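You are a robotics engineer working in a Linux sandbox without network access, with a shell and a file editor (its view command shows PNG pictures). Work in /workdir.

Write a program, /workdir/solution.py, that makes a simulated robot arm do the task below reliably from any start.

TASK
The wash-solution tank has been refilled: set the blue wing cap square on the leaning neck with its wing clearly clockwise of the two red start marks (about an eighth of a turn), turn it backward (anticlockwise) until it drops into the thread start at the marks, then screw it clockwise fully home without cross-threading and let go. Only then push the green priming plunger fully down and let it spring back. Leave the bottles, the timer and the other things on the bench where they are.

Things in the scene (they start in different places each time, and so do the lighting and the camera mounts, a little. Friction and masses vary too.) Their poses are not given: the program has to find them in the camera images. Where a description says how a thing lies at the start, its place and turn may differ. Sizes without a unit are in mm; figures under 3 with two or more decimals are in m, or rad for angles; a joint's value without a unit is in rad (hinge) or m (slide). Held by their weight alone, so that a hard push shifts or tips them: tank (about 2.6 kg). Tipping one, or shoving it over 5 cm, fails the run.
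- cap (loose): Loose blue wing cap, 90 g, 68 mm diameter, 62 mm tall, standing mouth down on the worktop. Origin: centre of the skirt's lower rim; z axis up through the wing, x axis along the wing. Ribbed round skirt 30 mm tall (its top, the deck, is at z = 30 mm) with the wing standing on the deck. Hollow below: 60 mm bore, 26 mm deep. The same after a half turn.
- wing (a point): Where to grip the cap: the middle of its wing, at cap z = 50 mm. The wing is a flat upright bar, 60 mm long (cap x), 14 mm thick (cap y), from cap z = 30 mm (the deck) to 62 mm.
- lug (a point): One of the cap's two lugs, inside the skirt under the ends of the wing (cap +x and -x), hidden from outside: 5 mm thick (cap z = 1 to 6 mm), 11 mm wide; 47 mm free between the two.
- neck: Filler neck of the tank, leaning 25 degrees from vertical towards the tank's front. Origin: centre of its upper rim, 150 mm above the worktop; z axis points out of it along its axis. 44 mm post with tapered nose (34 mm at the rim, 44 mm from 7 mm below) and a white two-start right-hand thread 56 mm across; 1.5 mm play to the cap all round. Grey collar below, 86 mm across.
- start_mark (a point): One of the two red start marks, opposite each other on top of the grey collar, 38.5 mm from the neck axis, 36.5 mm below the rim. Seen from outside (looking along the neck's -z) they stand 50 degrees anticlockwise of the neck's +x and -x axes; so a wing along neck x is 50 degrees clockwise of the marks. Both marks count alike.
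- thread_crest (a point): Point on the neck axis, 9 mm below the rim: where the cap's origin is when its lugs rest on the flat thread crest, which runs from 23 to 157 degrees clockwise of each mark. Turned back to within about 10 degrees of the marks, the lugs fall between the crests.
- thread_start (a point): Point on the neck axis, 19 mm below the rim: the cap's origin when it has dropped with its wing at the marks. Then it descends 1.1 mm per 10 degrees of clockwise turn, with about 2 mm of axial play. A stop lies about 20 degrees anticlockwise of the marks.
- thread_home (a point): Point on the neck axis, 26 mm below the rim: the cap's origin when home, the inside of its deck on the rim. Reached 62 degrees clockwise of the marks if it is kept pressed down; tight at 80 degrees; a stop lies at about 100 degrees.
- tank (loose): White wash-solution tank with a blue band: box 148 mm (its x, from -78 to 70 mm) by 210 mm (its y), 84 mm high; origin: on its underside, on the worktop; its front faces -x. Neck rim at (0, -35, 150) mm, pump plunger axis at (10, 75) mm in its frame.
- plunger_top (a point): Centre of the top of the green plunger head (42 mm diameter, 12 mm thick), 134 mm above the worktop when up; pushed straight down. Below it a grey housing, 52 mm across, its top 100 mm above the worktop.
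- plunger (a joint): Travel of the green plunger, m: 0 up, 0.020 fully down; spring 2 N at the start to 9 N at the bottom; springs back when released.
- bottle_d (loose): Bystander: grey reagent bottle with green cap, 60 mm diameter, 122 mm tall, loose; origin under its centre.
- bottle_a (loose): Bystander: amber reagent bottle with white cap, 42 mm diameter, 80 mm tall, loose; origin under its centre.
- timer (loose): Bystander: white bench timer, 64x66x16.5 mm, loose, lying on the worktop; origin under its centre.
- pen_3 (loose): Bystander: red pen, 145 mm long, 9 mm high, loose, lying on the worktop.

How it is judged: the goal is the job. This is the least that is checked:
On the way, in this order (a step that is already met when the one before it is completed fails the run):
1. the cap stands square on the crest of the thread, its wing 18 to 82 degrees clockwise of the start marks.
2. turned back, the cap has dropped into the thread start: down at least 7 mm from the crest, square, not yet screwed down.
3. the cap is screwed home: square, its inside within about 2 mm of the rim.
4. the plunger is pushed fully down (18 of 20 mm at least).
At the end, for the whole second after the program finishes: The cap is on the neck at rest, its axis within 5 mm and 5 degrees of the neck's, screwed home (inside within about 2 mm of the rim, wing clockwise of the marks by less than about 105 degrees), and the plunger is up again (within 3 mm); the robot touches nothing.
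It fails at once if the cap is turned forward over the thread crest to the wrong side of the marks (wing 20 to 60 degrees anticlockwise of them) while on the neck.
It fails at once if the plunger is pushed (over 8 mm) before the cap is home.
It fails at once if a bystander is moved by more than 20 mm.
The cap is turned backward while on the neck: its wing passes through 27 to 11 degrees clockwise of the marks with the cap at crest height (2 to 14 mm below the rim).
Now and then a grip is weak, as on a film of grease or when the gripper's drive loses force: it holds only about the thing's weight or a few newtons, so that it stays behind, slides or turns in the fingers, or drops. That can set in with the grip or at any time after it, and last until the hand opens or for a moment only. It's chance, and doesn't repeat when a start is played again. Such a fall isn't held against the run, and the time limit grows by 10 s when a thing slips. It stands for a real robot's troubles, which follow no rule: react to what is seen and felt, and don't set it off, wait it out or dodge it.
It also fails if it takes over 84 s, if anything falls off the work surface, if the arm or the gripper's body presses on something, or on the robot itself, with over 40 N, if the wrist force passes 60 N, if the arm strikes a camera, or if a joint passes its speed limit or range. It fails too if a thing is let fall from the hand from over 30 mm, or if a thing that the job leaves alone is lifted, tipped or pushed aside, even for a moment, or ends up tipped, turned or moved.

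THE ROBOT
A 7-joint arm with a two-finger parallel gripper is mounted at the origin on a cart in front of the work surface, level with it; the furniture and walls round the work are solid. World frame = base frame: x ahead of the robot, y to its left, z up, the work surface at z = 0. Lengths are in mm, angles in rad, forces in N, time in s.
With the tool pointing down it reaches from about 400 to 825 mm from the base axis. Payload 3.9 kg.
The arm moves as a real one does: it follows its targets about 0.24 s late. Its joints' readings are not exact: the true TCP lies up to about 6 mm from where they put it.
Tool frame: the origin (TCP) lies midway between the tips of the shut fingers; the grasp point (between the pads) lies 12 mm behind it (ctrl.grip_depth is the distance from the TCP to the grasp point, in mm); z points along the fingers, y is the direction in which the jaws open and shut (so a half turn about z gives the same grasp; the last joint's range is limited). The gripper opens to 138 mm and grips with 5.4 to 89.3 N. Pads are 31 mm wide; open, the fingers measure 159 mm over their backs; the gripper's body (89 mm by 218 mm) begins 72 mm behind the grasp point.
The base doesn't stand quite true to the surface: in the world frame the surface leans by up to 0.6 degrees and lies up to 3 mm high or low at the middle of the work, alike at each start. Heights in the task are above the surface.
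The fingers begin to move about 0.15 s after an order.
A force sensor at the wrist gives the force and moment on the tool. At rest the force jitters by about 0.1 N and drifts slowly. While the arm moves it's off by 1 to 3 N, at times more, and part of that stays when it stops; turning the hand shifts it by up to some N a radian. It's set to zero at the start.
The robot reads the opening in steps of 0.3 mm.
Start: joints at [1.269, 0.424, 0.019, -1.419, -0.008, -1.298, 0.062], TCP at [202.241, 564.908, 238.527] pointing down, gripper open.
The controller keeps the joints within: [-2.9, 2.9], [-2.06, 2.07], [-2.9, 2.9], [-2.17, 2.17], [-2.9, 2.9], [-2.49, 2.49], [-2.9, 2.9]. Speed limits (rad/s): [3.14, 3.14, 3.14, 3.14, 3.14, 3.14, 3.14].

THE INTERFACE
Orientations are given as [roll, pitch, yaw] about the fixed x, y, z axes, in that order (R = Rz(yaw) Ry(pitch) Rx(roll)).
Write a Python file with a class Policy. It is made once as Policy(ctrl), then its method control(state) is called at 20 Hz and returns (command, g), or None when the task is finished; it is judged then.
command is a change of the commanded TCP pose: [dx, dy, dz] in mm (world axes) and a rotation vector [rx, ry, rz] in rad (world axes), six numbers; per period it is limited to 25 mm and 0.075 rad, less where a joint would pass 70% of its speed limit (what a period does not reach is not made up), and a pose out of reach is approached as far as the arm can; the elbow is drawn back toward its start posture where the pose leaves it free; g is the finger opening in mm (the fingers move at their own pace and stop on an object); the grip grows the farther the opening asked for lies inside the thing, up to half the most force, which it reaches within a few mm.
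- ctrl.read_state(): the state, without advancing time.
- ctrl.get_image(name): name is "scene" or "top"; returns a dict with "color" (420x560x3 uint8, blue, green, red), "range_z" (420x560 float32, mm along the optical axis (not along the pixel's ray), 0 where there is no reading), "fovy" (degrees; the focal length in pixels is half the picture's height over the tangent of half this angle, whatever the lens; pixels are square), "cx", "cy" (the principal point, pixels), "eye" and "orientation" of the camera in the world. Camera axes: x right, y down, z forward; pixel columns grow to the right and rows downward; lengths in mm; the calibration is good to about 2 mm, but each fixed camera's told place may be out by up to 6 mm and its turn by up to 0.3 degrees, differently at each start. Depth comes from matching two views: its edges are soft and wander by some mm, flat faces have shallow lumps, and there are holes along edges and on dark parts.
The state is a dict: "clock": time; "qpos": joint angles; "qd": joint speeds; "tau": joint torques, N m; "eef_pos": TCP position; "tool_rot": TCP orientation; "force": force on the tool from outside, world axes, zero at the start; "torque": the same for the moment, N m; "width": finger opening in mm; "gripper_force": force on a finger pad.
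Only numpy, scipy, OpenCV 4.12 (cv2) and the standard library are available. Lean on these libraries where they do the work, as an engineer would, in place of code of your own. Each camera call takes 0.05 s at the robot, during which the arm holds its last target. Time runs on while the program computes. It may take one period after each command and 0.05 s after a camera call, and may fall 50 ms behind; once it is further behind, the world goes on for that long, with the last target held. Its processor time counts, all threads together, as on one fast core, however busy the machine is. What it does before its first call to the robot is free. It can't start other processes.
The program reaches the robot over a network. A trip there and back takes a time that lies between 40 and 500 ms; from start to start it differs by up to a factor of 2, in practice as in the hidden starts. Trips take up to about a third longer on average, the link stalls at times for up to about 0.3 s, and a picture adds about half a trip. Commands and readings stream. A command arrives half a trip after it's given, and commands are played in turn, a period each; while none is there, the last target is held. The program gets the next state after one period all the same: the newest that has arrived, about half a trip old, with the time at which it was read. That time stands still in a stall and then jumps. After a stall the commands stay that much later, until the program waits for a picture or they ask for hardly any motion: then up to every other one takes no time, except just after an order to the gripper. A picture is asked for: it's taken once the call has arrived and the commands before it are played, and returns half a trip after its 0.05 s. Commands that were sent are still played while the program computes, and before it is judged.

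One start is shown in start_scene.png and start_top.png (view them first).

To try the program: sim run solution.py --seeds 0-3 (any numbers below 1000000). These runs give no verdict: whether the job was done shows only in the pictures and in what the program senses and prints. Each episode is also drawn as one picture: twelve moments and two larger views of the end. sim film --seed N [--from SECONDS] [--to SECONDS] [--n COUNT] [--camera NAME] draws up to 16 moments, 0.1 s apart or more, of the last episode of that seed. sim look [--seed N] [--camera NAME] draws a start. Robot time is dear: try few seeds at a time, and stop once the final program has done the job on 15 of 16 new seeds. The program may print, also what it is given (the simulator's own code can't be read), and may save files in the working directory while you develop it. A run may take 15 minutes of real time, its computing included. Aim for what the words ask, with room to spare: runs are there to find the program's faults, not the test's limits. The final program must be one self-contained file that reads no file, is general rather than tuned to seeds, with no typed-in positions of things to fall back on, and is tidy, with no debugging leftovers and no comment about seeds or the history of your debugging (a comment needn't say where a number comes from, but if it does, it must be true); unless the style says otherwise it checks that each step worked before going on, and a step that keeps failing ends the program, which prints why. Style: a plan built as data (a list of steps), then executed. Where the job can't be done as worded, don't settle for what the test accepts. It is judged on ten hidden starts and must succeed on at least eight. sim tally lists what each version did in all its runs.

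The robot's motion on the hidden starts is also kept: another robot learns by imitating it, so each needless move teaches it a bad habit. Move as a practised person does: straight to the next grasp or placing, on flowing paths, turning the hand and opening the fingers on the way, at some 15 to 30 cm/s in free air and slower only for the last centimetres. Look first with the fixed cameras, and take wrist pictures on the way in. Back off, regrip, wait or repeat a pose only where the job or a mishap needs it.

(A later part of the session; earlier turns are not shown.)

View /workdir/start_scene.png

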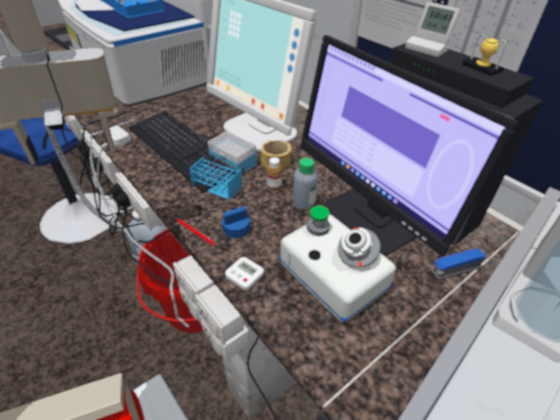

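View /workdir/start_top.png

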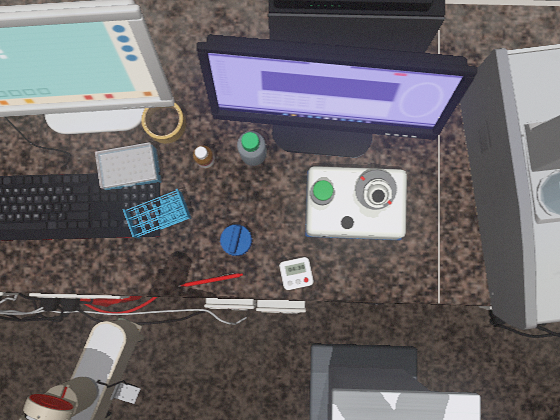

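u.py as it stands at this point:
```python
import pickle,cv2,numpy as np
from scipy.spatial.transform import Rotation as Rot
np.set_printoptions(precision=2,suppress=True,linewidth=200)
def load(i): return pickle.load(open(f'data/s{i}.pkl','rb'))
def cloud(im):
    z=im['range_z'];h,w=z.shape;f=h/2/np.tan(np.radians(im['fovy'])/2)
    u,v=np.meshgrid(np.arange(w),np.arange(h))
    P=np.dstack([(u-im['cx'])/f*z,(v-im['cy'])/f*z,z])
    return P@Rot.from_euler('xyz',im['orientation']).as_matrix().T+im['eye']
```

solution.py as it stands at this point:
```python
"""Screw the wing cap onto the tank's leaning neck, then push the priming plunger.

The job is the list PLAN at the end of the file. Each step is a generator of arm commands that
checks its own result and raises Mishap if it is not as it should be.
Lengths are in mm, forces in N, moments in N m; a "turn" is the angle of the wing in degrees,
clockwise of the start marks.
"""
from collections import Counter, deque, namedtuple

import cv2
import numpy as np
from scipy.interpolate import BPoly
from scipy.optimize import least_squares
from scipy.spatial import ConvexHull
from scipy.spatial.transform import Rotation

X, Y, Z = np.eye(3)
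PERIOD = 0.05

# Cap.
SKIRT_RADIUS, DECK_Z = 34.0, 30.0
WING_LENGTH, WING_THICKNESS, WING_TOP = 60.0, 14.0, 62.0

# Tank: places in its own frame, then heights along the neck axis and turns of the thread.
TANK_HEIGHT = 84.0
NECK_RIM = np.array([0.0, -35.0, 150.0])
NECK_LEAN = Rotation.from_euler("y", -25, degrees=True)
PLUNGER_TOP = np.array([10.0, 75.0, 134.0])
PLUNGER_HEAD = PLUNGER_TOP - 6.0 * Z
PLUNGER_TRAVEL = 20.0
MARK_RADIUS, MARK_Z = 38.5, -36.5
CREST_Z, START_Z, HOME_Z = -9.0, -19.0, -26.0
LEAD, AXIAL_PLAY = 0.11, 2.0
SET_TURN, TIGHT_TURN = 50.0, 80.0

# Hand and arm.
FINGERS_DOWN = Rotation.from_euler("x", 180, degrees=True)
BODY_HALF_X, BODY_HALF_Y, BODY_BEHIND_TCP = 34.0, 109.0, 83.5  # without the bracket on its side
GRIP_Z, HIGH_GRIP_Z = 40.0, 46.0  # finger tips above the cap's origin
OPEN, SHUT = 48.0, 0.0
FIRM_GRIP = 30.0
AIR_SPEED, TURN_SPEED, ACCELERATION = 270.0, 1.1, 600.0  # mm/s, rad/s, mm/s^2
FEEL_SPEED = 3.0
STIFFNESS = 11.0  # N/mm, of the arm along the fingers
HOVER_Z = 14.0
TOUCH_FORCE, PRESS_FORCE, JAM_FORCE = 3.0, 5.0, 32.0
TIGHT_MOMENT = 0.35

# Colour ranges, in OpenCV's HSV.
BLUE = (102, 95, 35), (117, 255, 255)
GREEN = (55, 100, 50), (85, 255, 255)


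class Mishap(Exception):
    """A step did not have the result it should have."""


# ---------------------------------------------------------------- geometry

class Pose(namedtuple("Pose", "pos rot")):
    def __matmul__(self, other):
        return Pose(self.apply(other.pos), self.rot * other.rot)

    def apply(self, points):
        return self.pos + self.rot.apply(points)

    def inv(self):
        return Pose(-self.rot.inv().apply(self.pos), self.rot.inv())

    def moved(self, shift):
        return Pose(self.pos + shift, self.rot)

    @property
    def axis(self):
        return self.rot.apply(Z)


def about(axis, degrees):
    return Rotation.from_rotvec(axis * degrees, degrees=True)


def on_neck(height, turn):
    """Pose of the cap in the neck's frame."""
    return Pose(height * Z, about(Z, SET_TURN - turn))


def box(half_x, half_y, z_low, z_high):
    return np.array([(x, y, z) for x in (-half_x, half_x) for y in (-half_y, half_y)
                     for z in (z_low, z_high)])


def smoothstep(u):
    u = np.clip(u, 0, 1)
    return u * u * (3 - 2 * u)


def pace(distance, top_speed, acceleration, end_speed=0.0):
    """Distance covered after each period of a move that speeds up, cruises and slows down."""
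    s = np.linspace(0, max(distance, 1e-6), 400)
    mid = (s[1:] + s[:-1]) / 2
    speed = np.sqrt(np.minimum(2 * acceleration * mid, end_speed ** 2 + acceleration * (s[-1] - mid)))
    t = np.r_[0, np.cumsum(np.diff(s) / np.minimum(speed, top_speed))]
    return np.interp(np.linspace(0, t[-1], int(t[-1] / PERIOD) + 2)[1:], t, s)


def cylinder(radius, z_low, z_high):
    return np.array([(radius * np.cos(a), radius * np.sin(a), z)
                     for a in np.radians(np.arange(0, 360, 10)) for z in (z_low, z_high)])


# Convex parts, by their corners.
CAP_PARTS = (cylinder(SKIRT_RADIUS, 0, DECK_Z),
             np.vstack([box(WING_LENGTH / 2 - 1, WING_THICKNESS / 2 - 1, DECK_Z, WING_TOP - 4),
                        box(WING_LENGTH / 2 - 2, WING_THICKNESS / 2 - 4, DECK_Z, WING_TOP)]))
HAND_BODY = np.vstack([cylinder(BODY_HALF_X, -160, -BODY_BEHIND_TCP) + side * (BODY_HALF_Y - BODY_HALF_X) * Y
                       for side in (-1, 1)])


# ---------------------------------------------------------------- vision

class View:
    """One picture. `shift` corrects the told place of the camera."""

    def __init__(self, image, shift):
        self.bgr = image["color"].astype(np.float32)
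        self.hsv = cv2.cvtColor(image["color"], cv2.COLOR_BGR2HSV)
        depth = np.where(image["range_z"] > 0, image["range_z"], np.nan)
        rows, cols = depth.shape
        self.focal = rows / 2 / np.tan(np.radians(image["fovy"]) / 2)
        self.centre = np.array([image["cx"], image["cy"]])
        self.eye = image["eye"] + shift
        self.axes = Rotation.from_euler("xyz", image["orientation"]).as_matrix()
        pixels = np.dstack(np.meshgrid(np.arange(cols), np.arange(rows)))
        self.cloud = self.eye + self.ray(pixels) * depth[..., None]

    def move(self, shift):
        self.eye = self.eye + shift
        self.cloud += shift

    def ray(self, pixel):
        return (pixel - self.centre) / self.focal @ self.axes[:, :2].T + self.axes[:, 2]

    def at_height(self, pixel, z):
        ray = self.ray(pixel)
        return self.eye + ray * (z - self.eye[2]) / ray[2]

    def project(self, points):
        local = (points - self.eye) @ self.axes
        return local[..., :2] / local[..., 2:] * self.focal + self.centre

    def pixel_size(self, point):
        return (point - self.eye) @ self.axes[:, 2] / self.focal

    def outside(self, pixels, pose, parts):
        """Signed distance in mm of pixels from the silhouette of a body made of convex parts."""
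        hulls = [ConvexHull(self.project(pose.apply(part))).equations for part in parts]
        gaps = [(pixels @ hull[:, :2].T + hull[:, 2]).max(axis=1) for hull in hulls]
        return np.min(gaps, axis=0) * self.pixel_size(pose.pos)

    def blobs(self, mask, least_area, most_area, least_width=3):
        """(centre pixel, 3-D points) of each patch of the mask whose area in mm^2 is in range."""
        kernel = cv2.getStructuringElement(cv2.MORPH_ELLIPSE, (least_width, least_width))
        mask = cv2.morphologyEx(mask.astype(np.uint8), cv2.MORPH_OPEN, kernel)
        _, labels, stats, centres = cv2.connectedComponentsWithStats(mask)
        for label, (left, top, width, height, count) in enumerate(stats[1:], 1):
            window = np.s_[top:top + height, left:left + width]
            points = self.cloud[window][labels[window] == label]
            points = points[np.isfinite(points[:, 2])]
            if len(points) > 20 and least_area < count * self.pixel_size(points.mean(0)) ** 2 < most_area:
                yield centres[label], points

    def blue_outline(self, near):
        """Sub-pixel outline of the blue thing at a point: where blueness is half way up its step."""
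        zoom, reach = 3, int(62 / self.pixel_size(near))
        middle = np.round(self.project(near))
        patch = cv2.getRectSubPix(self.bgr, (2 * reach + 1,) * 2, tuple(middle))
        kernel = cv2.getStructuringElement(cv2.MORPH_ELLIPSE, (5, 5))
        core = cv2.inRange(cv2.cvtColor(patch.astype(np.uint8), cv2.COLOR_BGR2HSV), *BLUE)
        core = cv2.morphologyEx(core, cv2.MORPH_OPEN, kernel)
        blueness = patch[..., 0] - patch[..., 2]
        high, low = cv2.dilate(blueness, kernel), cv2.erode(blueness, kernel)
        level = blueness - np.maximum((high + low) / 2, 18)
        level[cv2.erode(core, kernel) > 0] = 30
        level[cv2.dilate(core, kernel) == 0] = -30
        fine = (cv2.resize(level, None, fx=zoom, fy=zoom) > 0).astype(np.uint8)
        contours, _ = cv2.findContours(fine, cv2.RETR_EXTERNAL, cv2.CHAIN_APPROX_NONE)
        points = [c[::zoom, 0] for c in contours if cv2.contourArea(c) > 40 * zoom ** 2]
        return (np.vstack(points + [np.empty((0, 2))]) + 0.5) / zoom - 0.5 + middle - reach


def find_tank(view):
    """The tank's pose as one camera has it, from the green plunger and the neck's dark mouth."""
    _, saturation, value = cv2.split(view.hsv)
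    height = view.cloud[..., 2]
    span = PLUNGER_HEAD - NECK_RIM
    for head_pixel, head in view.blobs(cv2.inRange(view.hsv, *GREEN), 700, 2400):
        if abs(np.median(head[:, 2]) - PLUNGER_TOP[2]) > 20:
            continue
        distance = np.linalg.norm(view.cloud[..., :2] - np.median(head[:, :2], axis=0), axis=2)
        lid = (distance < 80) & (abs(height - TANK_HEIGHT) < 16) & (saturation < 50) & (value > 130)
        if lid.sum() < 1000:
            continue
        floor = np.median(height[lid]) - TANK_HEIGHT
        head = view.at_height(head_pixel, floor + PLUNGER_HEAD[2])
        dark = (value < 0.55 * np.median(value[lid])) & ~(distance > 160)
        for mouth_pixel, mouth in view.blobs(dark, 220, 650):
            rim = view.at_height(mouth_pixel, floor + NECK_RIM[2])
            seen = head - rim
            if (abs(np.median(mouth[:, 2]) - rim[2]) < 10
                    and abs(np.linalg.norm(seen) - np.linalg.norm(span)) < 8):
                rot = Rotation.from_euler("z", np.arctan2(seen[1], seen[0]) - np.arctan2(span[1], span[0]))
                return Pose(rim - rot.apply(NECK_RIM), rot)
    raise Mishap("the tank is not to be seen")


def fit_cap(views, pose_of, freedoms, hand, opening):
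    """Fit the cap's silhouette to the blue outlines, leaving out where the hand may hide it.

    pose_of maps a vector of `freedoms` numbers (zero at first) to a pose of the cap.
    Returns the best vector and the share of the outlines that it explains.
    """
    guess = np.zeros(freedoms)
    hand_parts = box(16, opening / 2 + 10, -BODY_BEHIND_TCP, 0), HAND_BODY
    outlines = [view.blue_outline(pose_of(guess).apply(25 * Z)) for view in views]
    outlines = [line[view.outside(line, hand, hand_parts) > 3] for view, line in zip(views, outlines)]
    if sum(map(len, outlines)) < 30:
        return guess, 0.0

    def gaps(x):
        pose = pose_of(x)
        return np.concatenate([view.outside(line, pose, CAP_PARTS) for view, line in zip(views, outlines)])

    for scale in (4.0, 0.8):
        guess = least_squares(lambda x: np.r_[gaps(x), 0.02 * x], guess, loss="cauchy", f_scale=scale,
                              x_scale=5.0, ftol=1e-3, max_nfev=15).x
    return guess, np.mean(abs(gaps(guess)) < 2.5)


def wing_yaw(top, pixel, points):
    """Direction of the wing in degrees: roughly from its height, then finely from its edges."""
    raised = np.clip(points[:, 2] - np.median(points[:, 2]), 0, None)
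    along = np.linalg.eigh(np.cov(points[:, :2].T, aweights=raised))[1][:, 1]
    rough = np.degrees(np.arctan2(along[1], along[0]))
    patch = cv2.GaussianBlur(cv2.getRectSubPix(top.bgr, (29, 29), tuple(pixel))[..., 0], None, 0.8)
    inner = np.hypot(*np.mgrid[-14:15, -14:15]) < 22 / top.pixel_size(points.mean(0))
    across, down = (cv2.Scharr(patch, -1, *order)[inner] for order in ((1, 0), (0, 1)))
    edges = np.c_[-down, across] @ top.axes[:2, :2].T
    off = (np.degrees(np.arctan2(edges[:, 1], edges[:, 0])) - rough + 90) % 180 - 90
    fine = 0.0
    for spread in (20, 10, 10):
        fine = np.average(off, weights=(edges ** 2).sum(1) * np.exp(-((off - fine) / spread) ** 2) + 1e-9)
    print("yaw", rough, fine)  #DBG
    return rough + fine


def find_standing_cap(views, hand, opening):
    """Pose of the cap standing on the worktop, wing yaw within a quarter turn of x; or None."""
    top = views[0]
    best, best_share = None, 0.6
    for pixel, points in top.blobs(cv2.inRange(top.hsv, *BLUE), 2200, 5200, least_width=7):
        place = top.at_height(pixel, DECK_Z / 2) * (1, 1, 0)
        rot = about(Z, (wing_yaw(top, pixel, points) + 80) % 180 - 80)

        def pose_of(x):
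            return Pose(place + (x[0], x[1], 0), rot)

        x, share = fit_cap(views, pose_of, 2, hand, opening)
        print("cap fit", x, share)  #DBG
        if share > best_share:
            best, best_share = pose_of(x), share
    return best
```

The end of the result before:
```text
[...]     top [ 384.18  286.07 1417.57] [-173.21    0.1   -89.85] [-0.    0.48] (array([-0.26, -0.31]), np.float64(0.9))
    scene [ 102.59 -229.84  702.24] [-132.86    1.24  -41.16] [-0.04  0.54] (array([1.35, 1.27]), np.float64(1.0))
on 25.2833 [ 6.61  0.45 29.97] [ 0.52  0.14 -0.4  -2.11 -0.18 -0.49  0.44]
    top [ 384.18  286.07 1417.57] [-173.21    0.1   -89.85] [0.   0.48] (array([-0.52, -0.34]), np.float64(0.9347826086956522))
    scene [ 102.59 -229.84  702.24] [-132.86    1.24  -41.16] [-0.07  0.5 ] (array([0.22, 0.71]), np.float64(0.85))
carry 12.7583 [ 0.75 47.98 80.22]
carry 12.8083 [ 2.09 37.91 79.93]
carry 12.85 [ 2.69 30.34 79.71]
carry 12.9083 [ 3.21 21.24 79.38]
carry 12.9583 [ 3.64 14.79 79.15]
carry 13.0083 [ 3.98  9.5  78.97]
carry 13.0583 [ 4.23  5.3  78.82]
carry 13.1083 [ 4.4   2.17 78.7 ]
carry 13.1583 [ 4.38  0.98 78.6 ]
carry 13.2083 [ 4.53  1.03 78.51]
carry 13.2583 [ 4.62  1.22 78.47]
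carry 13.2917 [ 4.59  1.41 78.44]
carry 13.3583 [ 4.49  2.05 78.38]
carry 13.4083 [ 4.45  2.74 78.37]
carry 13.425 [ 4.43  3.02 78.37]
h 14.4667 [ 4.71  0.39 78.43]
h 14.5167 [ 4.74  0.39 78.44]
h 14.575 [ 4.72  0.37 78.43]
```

```bash
cd /workdir; sed -i '/#DBG/d' solution.py; cp solution.py part1.py; cat > part2.py <<'E'


def fingers_along_wing(top, cap, grip_z):
    """How far along the wing the fingers are from its middle: their tips notch the blue deck."""
    along = np.arange(31.0, 0.0, -0.25)
    across = np.r_[-13:-7, 8:14]
    pixels = top.project(cap.apply([(x, y, grip_z) for x in along for y in across]))
    blueness = map_coordinates(top.bgr[..., 0] - top.bgr[..., 2], pixels.T[::-1], order=1)
    covered = np.mean(blueness.reshape(len(along), -1) < 30, axis=1) > 0.3
    return along[covered.argmax()] - PAD_WIDTH / 2 if covered.any() else 0.0


# ---------------------------------------------------------------- arm

class Arm:
    """Turns poses into commands and keeps the latest readings."""

    def __init__(self, state):
        self.recent = deque(maxlen=3)
        self.zero = np.zeros(6)
        self.sense(state)
        self.goal = self.pose
        self.opening = self.width

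    def sense(self, state):
        self.pose = Pose(np.array(state["eef_pos"]), Rotation.from_euler("xyz", state["tool_rot"]))
        self.width, self.grip = state["width"], state["gripper_force"]
        self.recent.append(np.r_[state["force"], state["torque"]])

    def tare(self):
        self.zero = np.mean(self.recent, axis=0)

    @property
    def force(self):
        return (self.recent[-1] - self.zero)[:3]

    @property
    def moment(self):
        return (self.recent[-1] - self.zero)[3:]

    def command(self, goal):
        change = np.r_[goal.pos - self.goal.pos, (goal.rot * self.goal.rot.inv()).as_rotvec()]
        self.goal = goal
        return change, self.opening

    def wait(self, seconds, until=lambda: False):
        for _ in range(round(seconds / PERIOD)):
            if until():
                return
            yield self.command(self.goal)

    def glide(self, goal, via=(), speed=AIR_SPEED, end_speed=0.0, turning=(0.0, 0.85)):
        """One sweep along a Bezier curve, turning the hand over the given share of the way."""
        start = self.goal
        curve = BPoly(np.array([start.pos, *via, goal.pos])[:, None], [0, 1])
        u = np.linspace(0, 1, 200)
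        way = np.r_[0, np.cumsum(np.linalg.norm(np.diff(curve(u), axis=0), axis=1) + 1e-6)]
        turn = (goal.rot * start.rot.inv()).as_rotvec()
        begin, end = np.multiply(turning, way[-1])
        speed = min(speed, TURN_SPEED * (end - begin) / (1.5 * np.linalg.norm(turn) + 1e-6))
        for s in pace(way[-1], speed, ACCELERATION, end_speed):
            rot = Rotation.from_rotvec(turn * smoothstep((s - begin) / (end - begin))) * start.rot
            yield self.command(Pose(curve(np.interp(s, way, u)), rot))


# ---------------------------------------------------------------- the job

class Policy:
    def __init__(self, ctrl):
        cv2.setNumThreads(1)
        self.ctrl = ctrl
        self.arm = Arm(ctrl.read_state())
        self.shifts = {"top": np.zeros(3), "scene": np.zeros(3)}
        self.commands = self.execute()

    def control(self, state):
        self.arm.sense(state)
        return next(self.commands, None)

    def execute(self):
        for step in PLAN:
            self.step = step
            try:
                yield from step.action(self)
            except Mishap as mishap:
                print(step.name, mishap)
                return

    def look(self):
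        """Both pictures, and where the hand was for each."""
        views, hands = [], []
        for name, shift in self.shifts.items():
            views.append(View(self.ctrl.get_image(name), shift))
            self.arm.sense(self.ctrl.read_state())
            hands.append(self.arm.pose)
        return views, hands

    def survey(self):
        views, _ = self.look()
        tanks = [find_tank(view) for view in views]
        rims = [tank.apply(NECK_RIM) for tank in tanks]
        rim = np.r_[np.mean(rims, axis=0)[:2], NECK_RIM[2]]
        for name, view, seen in zip(self.shifts, views, rims):
            self.shifts[name] = self.shifts[name] + rim - seen
            view.move(rim - seen)
        self.tank = tanks[0].moved(rim - rims[0])
        self.neck = self.tank @ Pose(NECK_RIM, NECK_LEAN)
        self.cap = find_standing_cap(views, self.arm.pose, self.arm.width)
        self.held = Pose(GRIP_Z * Z, FINGERS_DOWN)
        yield from ()

    def reach(self):
        grasp = self.cap @ self.held.inv()
        self.arm.opening = OPEN
        yield from self.arm.glide(grasp, [grasp.pos + 170 * Z, grasp.pos + 110 * Z], turning=(0, 0.75))

    def grip(self):
        arm = self.arm
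        yield from arm.wait(0.1)
        arm.opening = SHUT
        yield from arm.wait(1.5, until=lambda: arm.grip > FIRM_GRIP)

    def hand_at(self, height, turn):
        return self.neck @ on_neck(height, turn) @ self.held.inv()

    def carry(self):
        arm = self.arm
        hover = self.hand_at(HOVER_Z, SET_TURN)
        via = [np.r_[arm.goal.pos[:2], hover.pos[2] + 30], hover.pos + 70 * self.neck.axis]
        yield from arm.glide(hover, via, turning=(0.08, 0.9))
        yield from arm.wait(0.3)

    def sight(self):
        arm = self.arm
        views, hands = self.look()
        arm.goal = arm.pose
        arm.tare()
        for view, hand in zip(views, hands):
            view.move(arm.pose.pos - hand.pos)
        felt = arm.pose @ self.held
        shift, share = fit_cap(views, felt.moved, 3, arm.pose, arm.width)
        seen = felt.moved(shift)
        off = fingers_along_wing(views[0], seen, self.held.pos[2])
        self.held = self.held.moved(-off * X)
        self.neck = self.neck.moved((arm.pose @ self.held).pos - seen.pos)
        print("sight", shift.round(1), share, "off", off, "err", ((arm.pose @ self.held).pos - seen.pos).round(1), "creep", (hands[1].pos - hands[0].pos).round(1))  #DBG
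        self.turn = SET_TURN
        yield from ()

    def felt(self):
        """Height and turn of the held cap on the neck, and the force pressing it on."""
        cap = self.neck.inv() @ self.arm.pose @ self.held
        return cap.pos[2], SET_TURN - cap.rot.as_rotvec(degrees=True)[2], self.arm.force @ self.neck.axis

    def comply(self):
        """Command the cap's height and turn, giving way to sideways force."""
        axis, force = self.neck.axis, self.arm.force
        side = force - axis * (force @ axis)
        size = np.linalg.norm(side)
        if size > 1.5:
            self.neck = self.neck.moved(side / size * min(0.3 * (size - 1.5), 4.0) * PERIOD)
        return self.arm.command(self.hand_at(self.height, self.turn))

    def sink(self, expected, speed):
        """Lower the cap until it bears on something; returns its height there."""
        for _ in range(round(8 / PERIOD)):
            height, _, press = self.felt()
            if press > TOUCH_FORCE and height < expected + 3.5:
                self.height = height - 0.4
                return height
            pace_now = speed if self.height > expected + 0.5 else 2.0
            self.height = max(self.height - pace_now * PERIOD, min(self.height, height - 2.6))
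            yield self.comply()
        raise Mishap("sink")

    def seat(self):
        self.height = CREST_Z + 5
        above = self.hand_at(HOVER_Z / 2, SET_TURN)
        yield from self.arm.glide(self.hand_at(self.height, SET_TURN), [above.pos], speed=40, end_speed=5)
        self.crest = yield from self.sink(CREST_Z, 5)
        print("crest", self.crest)  #DBG

    def turn_back(self):
        for angle in pace(SET_TURN, 40, 150):
            self.turn = SET_TURN - angle
            self.height += np.clip(0.08 * (self.felt()[2] - PRESS_FORCE), -1, 1) * PERIOD
            yield self.comply()
        self.start = yield from self.sink(self.crest - 10, 6)
        print("start", self.start)  #DBG

    def screw(self):
        base = self.start
        for _ in range(200):
            height, turn, press = self.felt()
            if -self.arm.moment @ self.neck.axis > TIGHT_MOMENT and turn > 65 or turn > 92:
                break
            self.turn = min(self.turn + np.clip(min(8 + 6 * self.turn, 3 * (80 - self.turn)), 6, 45) * PERIOD, 94)
            base += np.clip(0.08 * (press - 3), -1, 1) * PERIOD
            self.height = base + max(-LEAD * self.turn, HOME_Z - START_Z)
            yield self.comply()
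        print("home", self.felt())  #DBG
        yield from self.arm.wait(0.6)  #DBG

    def let_go(self):
        arm = self.arm
        arm.opening = 36
        yield from arm.wait(1.5, until=lambda: arm.width > 20)

    def to_plunger(self):
        arm = self.arm
        top = self.neck.pos + self.tank.rot.apply(PLUNGER_TOP - NECK_RIM)
        self.top = top
        rot = self.tank.rot * about(Y, -12) * about(X, -8) * about(Z, -30) * FINGERS_DOWN
        start = arm.goal.pos
        for command in arm.glide(Pose(top + 4 * Z, rot), [start + 75 * self.neck.axis, top + 130 * Z, top + 70 * Z], end_speed=20, turning=(0.2, 0.8)):
            if np.linalg.norm(arm.goal.pos - start) > 40:
                arm.opening = SHUT
            yield command

    def push(self):
        arm = self.arm
        for _ in range(200):
            depth = self.top[2] - arm.goal.pos[2]
            if arm.force[2] > 14:
                break
            yield arm.command(arm.goal.moved(-np.clip(5 * (17 - depth), 3, 25) * PERIOD * Z))
        print("bottom", self.top[2] - arm.pose.pos[2])  #DBG

    def leave(self):
        arm = self.arm
        yield from arm.glide(arm.goal.moved(70 * Z), speed=150)
        yield from arm.wait(0.3)
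        self.look()


Step = namedtuple("Step", "name action")
PLAN = [Step(n, getattr(Policy, n)) for n in "survey reach grip carry sight seat turn_back screw let_go to_plunger push leave".split()]
E
sed -i 's/^from scipy.optimize/from scipy.ndimage import map_coordinates\nfrom scipy.optimize/; s/^OPEN, SHUT/PAD_WIDTH = 31.0\nOPEN, SHUT/' part1.py
cat > wrap.py <<'E'

import pickle as _pk, time as _t
_Base = Policy
class _Ctrl:
    def __init__(s, c): s.c = c; s.ims = []; s.grip_depth = c.grip_depth
    def read_state(s): return s.c.read_state()
    def get_image(s, n):
        im = s.c.get_image(n); s.ims.append((n, im, s.c.read_state())); return im
class Policy(_Base):
    def __init__(s, c):
        s._log = []; super().__init__(_Ctrl(c)); s._f = 'logs/%d.pkl' % (_t.time_ns() // 1000 % 10**10); print('LOG', s._f)
    def control(s, st):
        r = super().control(st)
        n = getattr(s, 'neck', None); h = getattr(s, 'held', None)
        t = lambda p: None if p is None else (p.pos, p.rot.as_quat())
        with open(s._f, 'ab') as f:
            _pk.dump((s.step.name, st, t(s.arm.goal), t(n), t(h), s.arm.zero, s.arm.opening, s.ctrl.ims), f)
        s.ctrl.ims = []
        return r
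E
cat > go.sh <<'E'
#!/bin/bash
cd /workdir; mkdir -p logs; cat part1.py part2.py | grep -v '#DBG' > solution.py; cat part1.py part2.py wrap.py $2 > dev.py
sim run dev.py --seeds $1 > out.txt; awk '/^seed [0-9]+:/{s=$2+0} /LOG/{system("mv " $2 " logs/s" s ".pkl")}' out.txt; grep -v -e LOG -e printed: out.txt | sed 's/(forces smoothed.*limit)//'
E
cat > lg.py <<'E'
import sys
from u import *
from solution import Pose
def rd(s):
    f=open(f'logs/s{s}.pkl','rb');L=[]
    while 1:
        try:L.append(pickle.load(f))
        except EOFError:return L
P=lambda t:Pose(t[0],Rot.from_quat(t[1]))
if __name__=='__main__':
  L=rd(sys.argv[1]);k=int(sys.argv[2]);t0,t1=map(float,sys.argv[3:5])
  for name,st,g,n,h,z,o,_ in L[::k]:
    if not t0<=st['clock']<=t1 or not h: continue
    N=P(n).inv();H=Pose(st['eef_pos'],Rot.from_euler('xyz',st['tool_rot']));c=N@P(g)@P(h);m=N@H@P(h)
    f=lambda a,d=1:' '.join('%5.*f'%(d,x) for x in a)
    print('%-9s %5.2f cmd %5.1f %5.1f | m %s %5.1f | F %s | M %s | n %s | %.1f %.0f'%(name[:9],st['clock'],c.pos[2],50-c.rot.as_rotvec(degrees=True)[2],f(m.pos),50-m.rot.as_rotvec(degrees=True)[2],f(N.rot.apply(st['force']-z[:3])),f(N.rot.apply(st['torque']-z[3:]),2),f(n[0][:2]) if 'push' not in name and 'leave' not in name else f([g[0][2],H.pos[2],st['force'][2]-z[2]]),st['width'],st['gripper_force']))
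E
chmod +x go.sh; ./go.sh 0; python3 lg.py 0 3 6 99
```

```text
seed 0: ran (22.53 s, 0.08 s of it while the program computed)
  peaks : {'wrist_N': 19.72, 'joint_speed': 0.23}
    sight [-3.4  1.1 -4.1] 0.75 off 1.75 err [ 1.8 -0.8  3.4] creep [ 0.1 -2.5 -0.4]
    crest -10.177968354805294
    turn_back sink
seed 0 drawn, picture: /workdir/pics/film_16_0.png
1 run
carry      6.11 cmd  28.0  50.0 | m -12.2 116.5  51.5  45.5 | F   0.6  -0.5  -0.7 | M -0.07  0.51 -0.00 | n 510.1  -4.1 | 13.8 45
carry      6.27 cmd  18.5  50.0 | m  -6.3  79.5  51.2  47.9 | F  -0.9  -1.7  -0.2 | M -0.05  0.58 -0.01 | n 510.1  -4.1 | 13.8 45
carry      6.43 cmd  14.0  50.0 | m  -1.6  43.8  45.2  49.0 | F  -0.4  -1.3  -1.2 | M -0.06  0.59 -0.00 | n 510.1  -4.1 | 13.8 45
carry      6.58 cmd  14.0  50.0 | m   1.5  17.0  38.6  49.8 | F  -0.3  -2.2  -0.6 | M -0.09  0.60 -0.01 | n 510.1  -4.1 | 13.8 45
carry      6.72 cmd  14.0  50.0 | m   2.9  -1.1  30.8  50.4 | F   1.0  -1.7  -1.1 | M -0.11  0.60 -0.01 | n 510.1  -4.1 | 13.8 45
seat       7.88 cmd   7.4  49.9 | m  -3.4  -1.8  11.5  49.8 | F   0.4   0.6  -0.1 | M  0.04 -0.01  0.00 | n 511.8  -4.9 | 13.8 45
seat       8.02 cmd   1.7  50.0 | m  -3.4  -1.7  11.5  49.8 | F   0.4   0.2  -0.0 | M  0.03 -0.01  0.00 | n 511.8  -4.9 | 13.8 45
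seat       8.18 cmd  -3.4  50.0 | m  -3.4  -1.6  11.6  49.8 | F   0.2   0.4   0.3 | M  0.02  0.02 -0.00 | n 511.8  -4.9 | 13.8 45
seat       8.30 cmd  -4.0  50.0 | m  -3.5  -0.6  10.1  49.7 | F   0.4   0.2   0.4 | M  0.05  0.02  0.01 | n 511.8  -4.9 | 13.8 45
seat       8.47 cmd  -4.0  50.0 | m  -2.6   0.3   5.3  49.7 | F  -0.0   0.1   0.6 | M  0.04  0.02  0.01 | n 511.8  -4.9 | 13.8 45
seat       8.62 cmd  -4.0  50.0 | m  -1.1   0.7   0.4  49.8 | F   0.1  -0.4  -0.4 | M  0.03 -0.00  0.01 | n 511.8  -4.9 | 13.8 45
seat       8.77 cmd  -4.3  50.0 | m  -0.2   0.8  -2.4  49.9 | F   0.5   0.3  -0.3 | M  0.03  0.00  0.01 | n 511.8  -4.9 | 13.8 45
seat       8.93 cmd  -5.0  50.0 | m   0.2   0.8  -3.4  49.9 | F   0.2   0.3   0.3 | M  0.03  0.00  0.02 | n 511.8  -4.9 | 13.8 45
seat       9.05 cmd  -5.8  50.0 | m   0.3   0.9  -3.6  49.9 | F   0.0   0.0   0.2 | M  0.02  0.01  0.01 | n 511.8  -4.9 | 13.8 45
seat       9.22 cmd  -6.4  50.0 | m   0.4   1.0  -3.8  49.9 | F  -0.0   0.0   0.2 | M  0.02  0.02  0.01 | n 511.8  -4.9 | 13.8 45
seat       9.38 cmd  -6.8  50.0 | m   0.5   1.1  -4.2  49.9 | F   0.3   0.3   0.3 | M  0.03  0.01  0.01 | n 511.8  -4.9 | 13.8 45
seat       9.53 cmd  -7.3  50.0 | m   0.7   1.2  -4.8  49.9 | F   0.2   0.2  -0.0 | M  0.02  0.01 -0.01 | n 511.8  -4.9 | 13.8 45
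seat       9.67 cmd  -8.1  50.0 | m  -0.5   0.8  -5.8  49.9 | F  -0.1  -0.3   0.3 | M  0.00  0.02 -0.00 | n 511.8  -4.9 | 13.8 45
seat       9.82 cmd  -8.7  50.0 | m  -0.2   1.0  -6.3  49.9 | F   0.3  -0.1   0.1 | M  0.02  0.01  0.00 | n 511.8  -4.9 | 13.8 45
seat       9.95 cmd  -9.0  50.0 | m  -0.1   1.0  -6.7  49.9 | F   0.3  -0.0   0.4 | M  0.02  0.00  0.01 | n 511.8  -4.9 | 13.8 45
seat      10.12 cmd  -9.3  50.0 | m   0.1   1.1  -7.4  49.9 | F   0.4   0.1   0.2 | M  0.03 -0.01 -0.01 | n 511.8  -4.9 | 13.8 45
seat      10.28 cmd  -9.6  50.0 | m   0.3   1.1  -8.0  49.9 | F   0.3  -0.2   0.3 | M  0.02  0.01  0.01 | n 511.8  -4.9 | 13.8 45
seat      10.38 cmd  -9.9  50.0 | m  -0.6   0.8  -8.6  49.9 | F  -0.2   0.0   0.1 | M  0.02  0.03  0.01 | n 511.8  -4.9 | 13.8 45
seat      10.57 cmd -10.2  50.0 | m  -0.5   0.9  -9.0  49.9 | F   0.1   0.2   0.2 | M  0.04  0.02  0.01 | n 511.8  -4.9 | 13.8 45
seat      10.72 cmd -10.5  50.0 | m  -0.4   0.9  -9.3  49.9 | F   0.4   0.3   0.5 | M  0.03  0.01  0.01 | n 511.8  -4.9 | 13.8 45
seat      10.84 cmd -10.8  50.0 | m  -0.3   0.9  -9.5  49.9 | F   0.3   0.3   0.3 | M  0.03  0.00  0.01 | n 511.8  -4.9 | 13.8 45
seat      11.02 cmd -11.1  50.0 | m  -0.2   1.0  -9.8  49.9 | F   0.3   0.3   0.2 | M  0.03  0.00  0.00 | n 511.8  -4.9 | 13.8 45
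seat      11.17 cmd -11.4  50.0 | m  -0.1   1.0 -10.1  49.9 | F  -0.1   0.2   1.3 | M  0.03  0.05  0.02 | n 511.8  -4.9 | 13.8 45
turn_back 11.32 cmd -10.6  49.1 | m  -0.0   0.9 -10.2  49.8 | F  -0.6  -0.1   5.3 | M  0.09  0.24  0.02 | n 511.8  -4.9 | 13.8 45
turn_back 11.47 cmd -10.6  45.0 | m   0.1   1.0 -10.3  49.6 | F  -0.8  -0.3   8.9 | M  0.10  0.36  0.04 | n 511.8  -4.9 | 13.8 45
turn_back 11.60 cmd -10.5  39.1 | m   0.2   1.0 -10.3  49.6 | F  -1.0  -0.7  12.0 | M  0.07  0.47  0.04 | n 511.8  -4.9 | 13.8 45
turn_back 11.78 cmd -10.4  33.2 | m   0.3   1.1 -10.4  49.3 | F  -0.4  -1.1  13.2 | M  0.04  0.42  0.02 | n 511.8  -4.9 | 13.8 45
turn_back 11.93 cmd -10.3  27.3 | m   0.8   1.7 -10.5  48.0 | F   0.5  -1.1  17.8 | M  0.07  0.41  0.00 | n 511.8  -4.9 | 13.8 45
turn_back 12.07 cmd -10.1  21.5 | m   1.3   3.6 -10.6  44.1 | F   0.1  -0.7  20.3 | M -0.03  0.63 -0.01 | n 511.8  -4.9 | 13.8 45
turn_back 12.22 cmd -10.0  15.6 | m   1.0   5.5 -10.9  38.8 | F   0.3   2.0  17.6 | M  0.49  0.55 -0.07 | n 511.8  -4.9 | 13.8 45
turn_back 12.36 cmd  -9.8   9.7 | m   0.5   6.5 -11.2  33.7 | F  -0.2   4.5  13.8 | M  0.78  0.54 -0.09 | n 511.9  -4.8 | 13.8 45
turn_back 12.53 cmd  -9.7   4.9 | m  -0.0   6.0 -11.5  27.2 | F  -0.9   3.4  12.2 | M  0.48  0.45 -0.07 | n 511.9  -4.7 | 13.8 45
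turn_back 12.64 cmd  -9.7   1.7 | m   0.0   5.9 -11.5  22.7 | F  -1.1   2.8  12.0 | M  0.46  0.44 -0.07 | n 511.8  -4.6 | 13.8 45
turn_back 12.82 cmd  -9.6   0.2 | m  -0.1   5.8 -11.5  15.8 | F  -1.1   2.1   8.0 | M  0.38  0.28 -0.04 | n 511.8  -4.6 | 13.8 45
turn_back 12.97 cmd -10.2   0.0 | m  -0.7   5.2 -12.3   9.5 | F   0.7   1.2   0.6 | M  0.24 -0.02  0.02 | n 511.8  -4.6 | 13.8 45
turn_back 13.12 cmd -11.1   0.0 | m  -1.2   4.5 -12.5   4.9 | F  -0.1   0.8   0.7 | M  0.06  0.02  0.01 | n 511.8  -4.6 | 13.8 45
turn_back 13.28 cmd -12.0   0.0 | m  -1.1   4.5 -12.4   1.8 | F  -0.7   1.1  -0.5 | M  0.10  0.04  0.02 | n 511.8  -4.6 | 13.8 45
turn_back 13.41 cmd -12.9   0.0 | m  -1.3   3.9 -11.5   0.5 | F  -1.3   2.7  -0.0 | M  0.52  0.25  0.01 | n 511.8  -4.5 | 13.8 45
turn_back 13.57 cmd -13.7   0.0 | m  -1.0   3.3 -11.1   0.3 | F  -2.1   4.0   2.1 | M  0.84  0.35  0.02 | n 511.8  -4.4 | 13.8 45
turn_back 13.72 cmd -13.7   0.0 | m   0.3   1.3 -10.6   0.1 | F  -0.9   2.1   7.3 | M  0.53  0.22 -0.01 | n 511.8  -4.4 | 13.8 45
turn_back 13.88 cmd -13.7   0.0 | m   0.5   0.7 -10.6  -0.0 | F  -1.0   2.4   8.7 | M  0.64  0.31  0.00 | n 511.8  -4.3 | 13.8 45
turn_back 14.02 cmd -13.7   0.0 | m   0.8   0.4 -10.6  -0.0 | F  -1.9   2.3  10.2 | M  0.61  0.55  0.03 | n 511.8  -4.3 | 13.8 45
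turn_back 14.17 cmd -13.7   0.0 | m   1.0   0.3 -10.6  -0.1 | F  -2.1   2.1  10.9 | M  0.54  0.62  0.02 | n 511.7  -4.2 | 13.8 45
turn_back 14.31 cmd -13.7   0.0 | m   1.2   0.2 -10.6  -0.2 | F  -2.2   1.8  11.0 | M  0.50  0.65  0.01 | n 511.7  -4.2 | 13.8 45
turn_back 14.47 cmd -13.7   0.0 | m   1.2   0.2 -10.6  -0.2 | F  -2.2   1.7  11.1 | M  0.49  0.66  0.03 | n 511.7  -4.1 | 13.8 45
turn_back 14.62 cmd -13.7   0.0 | m   1.3   0.1 -10.6  -0.2 | F  -2.3   1.6  11.0 | M  0.48  0.68  0.02 | n 511.6  -4.1 | 13.8 45
turn_back 14.77 cmd -13.7   0.0 | m   1.3   0.1 -10.6  -0.2 | F  -2.2   1.8  11.1 | M  0.49  0.68  0.02 | n 511.6  -4.1 | 13.8 45
turn_back 14.91 cmd -13.7   0.0 | m   1.4   0.1 -10.6  -0.2 | F  -2.4   1.7  11.2 | M  0.48  0.68  0.02 | n 511.5  -4.0 | 13.8 45
turn_back 15.05 cmd -13.7   0.0 | m   1.4   0.0 -10.6  -0.2 | F  -2.3   1.7  11.2 | M  0.48  0.70  0.02 | n 511.5  -4.0 | 13.8 45
turn_back 15.22 cmd -13.7   0.0 | m   1.5  -0.0 -10.6  -0.2 | F  -1.7   1.6  12.5 | M  0.48  0.55  0.01 | n 511.5  -3.9 | 13.8 45
turn_back 15.38 cmd -13.7   0.0 | m   1.5  -0.0 -10.7  -0.2 | F  -1.6   1.3  13.2 | M  0.44  0.57  0.01 | n 511.5  -3.9 | 13.8 45
turn_back 15.52 cmd -13.7   0.0 | m   1.5  -0.1 -10.7  -0.2 | F  -1.6   1.2  13.6 | M  0.44  0.57  0.02 | n 511.4  -3.9 | 13.8 45
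turn_back 15.68 cmd -13.7   0.0 | m   1.5  -0.1 -10.7  -0.2 | F  -1.4   1.2  13.7 | M  0.42  0.55  0.02 | n 511.4  -3.9 | 13.8 45
turn_back 15.82 cmd -13.7   0.0 | m   1.5  -0.1 -10.7  -0.2 | F  -1.5   1.3  13.7 | M  0.43  0.55  0.02 | n 511.4  -3.9 | 13.8 45
turn_back 15.95 cmd -13.7   0.0 | m   1.5  -0.1 -10.7  -0.2 | F  -1.4   1.4  13.8 | M  0.44  0.53  0.02 | n 511.4  -3.8 | 13.8 45
turn_back 16.12 cmd -13.7   0.0 | m   1.6  -0.1 -10.7  -0.2 | F  -1.4   1.3  13.7 | M  0.43  0.54  0.03 | n 511.4  -3.8 | 13.8 45
turn_back 16.27 cmd -13.7   0.0 | m   1.6  -0.1 -10.7  -0.2 | F  -1.4   1.3  13.9 | M  0.43  0.52  0.02 | n 511.4  -3.8 | 13.8 45
turn_back 16.40 cmd -13.7   0.0 | m   1.6  -0.1 -10.7  -0.2 | F  -1.5   1.2  13.9 | M  0.43  0.52  0.03 | n 511.4  -3.8 | 13.8 45
turn_back 16.57 cmd -13.7   0.0 | m   1.6  -0.2 -10.7  -0.2 | F  -1.3   1.4  13.9 | M  0.44  0.53  0.03 | n 511.4  -3.8 | 13.8 45
turn_back 16.71 cmd -13.7   0.0 | m   1.6  -0.2 -10.7  -0.2 | F  -1.3   1.4  14.0 | M  0.44  0.53  0.02 | n 511.4  -3.8 | 13.8 45
turn_back 16.86 cmd -13.7   0.0 | m   1.6  -0.2 -10.7  -0.2 | F  -1.3   1.3  14.0 | M  0.44  0.51  0.02 | n 511.3  -3.8 | 13.8 45
turn_back 16.99 cmd -13.7   0.0 | m   1.6  -0.2 -10.7  -0.2 | F  -1.3   1.2  14.0 | M  0.44  0.51  0.03 | n 511.3  -3.7 | 13.8 45
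turn_back 17.18 cmd -13.7   0.0 | m   1.6  -0.2 -10.7  -0.2 | F  -1.3   1.3  14.0 | M  0.44  0.50  0.01 | n 511.3  -3.7 | 13.8 45
turn_back 17.30 cmd -13.7   0.0 | m   1.7  -0.2 -10.7  -0.2 | F  -1.3   1.2  14.1 | M  0.42  0.50  0.02 | n 511.3  -3.7 | 13.8 45
turn_back 17.45 cmd -13.7   0.0 | m   1.7  -0.2 -10.7  -0.2 | F  -1.3   1.3  14.2 | M  0.43  0.50  0.03 | n 511.3  -3.7 | 13.8 45
turn_back 17.62 cmd -13.7   0.0 | m   1.7  -0.2 -10.7  -0.2 | F  -1.5   1.1  14.3 | M  0.41  0.54  0.02 | n 511.3  -3.7 | 13.8 45
turn_back 17.77 cmd -13.7   0.0 | m   1.7  -0.2 -10.7  -0.2 | F  -1.4   1.2  14.4 | M  0.42  0.54  0.02 | n 511.3  -3.7 | 13.8 45
turn_back 17.88 cmd -13.7   0.0 | m   1.7  -0.3 -10.7  -0.2 | F  -1.5   1.1  14.4 | M  0.41  0.55  0.02 | n 511.3  -3.7 | 13.8 45
turn_back 18.07 cmd -13.7   0.0 | m   1.7  -0.3 -10.7  -0.2 | F  -1.4   1.2  14.6 | M  0.41  0.54  0.02 | n 511.3  -3.7 | 13.8 45
turn_back 18.21 cmd -13.7   0.0 | m   1.7  -0.3 -10.7  -0.2 | F  -1.6   1.1  14.6 | M  0.41  0.53  0.02 | n 511.3  -3.7 | 13.8 45
turn_back 18.38 cmd -13.7   0.0 | m   1.7  -0.3 -10.7  -0.2 | F  -1.4   1.1  14.7 | M  0.40  0.54  0.02 | n 511.3  -3.6 | 13.8 45
turn_back 18.52 cmd -13.7   0.0 | m   1.8  -0.3 -10.7  -0.2 | F  -1.3   1.0  14.7 | M  0.40  0.52  0.02 | n 511.3  -3.6 | 13.8 45
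turn_back 18.68 cmd -13.7   0.0 | m   1.8  -0.3 -10.7  -0.2 | F  -1.3   1.1  14.6 | M  0.41  0.53  0.02 | n 511.2  -3.6 | 13.8 45
turn_back 18.82 cmd -13.7   0.0 | m   1.8  -0.3 -10.7  -0.2 | F  -1.3   1.0  14.6 | M  0.41  0.53  0.02 | n 511.2  -3.6 | 13.8 45
turn_back 18.98 cmd -13.7   0.0 | m   1.8  -0.3 -10.7  -0.2 | F  -1.4   0.9  14.7 | M  0.40  0.52  0.02 | n 511.2  -3.6 | 13.8 45
turn_back 19.10 cmd -13.7   0.0 | m   1.8  -0.3 -10.7  -0.2 | F  -1.2   1.0  14.6 | M  0.40  0.51  0.03 | n 511.2  -3.6 | 13.8 45
turn_back 19.27 cmd -13.7   0.0 | m   1.8  -0.3 -10.7  -0.2 | F  -1.3   1.0  14.7 | M  0.41  0.51  0.02 | n 511.2  -3.6 | 13.8 45
turn_back 19.40 cmd -13.7   0.0 | m   1.8  -0.3 -10.7  -0.2 | F  -1.3   0.9  14.7 | M  0.40  0.50  0.02 | n 511.2  -3.6 | 13.8 45
turn_back 19.57 cmd -13.7   0.0 | m   1.8  -0.3 -10.7  -0.2 | F  -1.2   1.1  14.7 | M  0.41  0.51  0.02 | n 511.2  -3.6 | 13.8 45
turn_back 19.72 cmd -13.7   0.0 | m   1.8  -0.3 -10.7  -0.2 | F  -1.2   1.1  14.9 | M  0.40  0.50  0.03 | n 511.2  -3.6 | 13.8 45
turn_back 19.87 cmd -13.7   0.0 | m   1.8  -0.3 -10.7  -0.2 | F  -1.2   0.9  14.8 | M  0.40  0.50  0.03 | n 511.2  -3.6 | 13.8 45
turn_back 20.00 cmd -13.7   0.0 | m   1.8  -0.3 -10.7  -0.2 | F  -1.2   1.1  14.8 | M  0.41  0.50  0.02 | n 511.2  -3.6 | 13.8 45
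turn_back 20.18 cmd -13.7   0.0 | m   1.8  -0.3 -10.7  -0.2 | F  -0.9   0.6  14.9 | M  0.29  0.46  0.02 | n 511.2  -3.6 | 13.8 45
turn_back 20.32 cmd -13.7   0.0 | m   1.8  -0.3 -10.7  -0.2 | F  -1.0   0.5  14.9 | M  0.27  0.45  0.02 | n 511.2  -3.6 | 13.8 45
turn_back 20.45 cmd -13.7   0.0 | m   1.8  -0.3 -10.7  -0.2 | F  -1.0   0.5  14.8 | M  0.25  0.44  0.02 | n 511.2  -3.6 | 13.8 45
turn_back 20.59 cmd -13.7   0.0 | m   1.8  -0.3 -10.7  -0.2 | F  -0.9   0.5  14.7 | M  0.26  0.46  0.02 | n 511.2  -3.6 | 13.8 45
turn_back 20.77 cmd -13.7   0.0 | m   1.8  -0.3 -10.7  -0.2 | F  -1.0   0.5  14.8 | M  0.25  0.45  0.02 | n 511.2  -3.6 | 13.8 45
turn_back 20.92 cmd -13.7   0.0 | m   1.8  -0.3 -10.7  -0.2 | F  -1.1   0.6  14.8 | M  0.26  0.45  0.04 | n 511.2  -3.6 | 13.8 45
```

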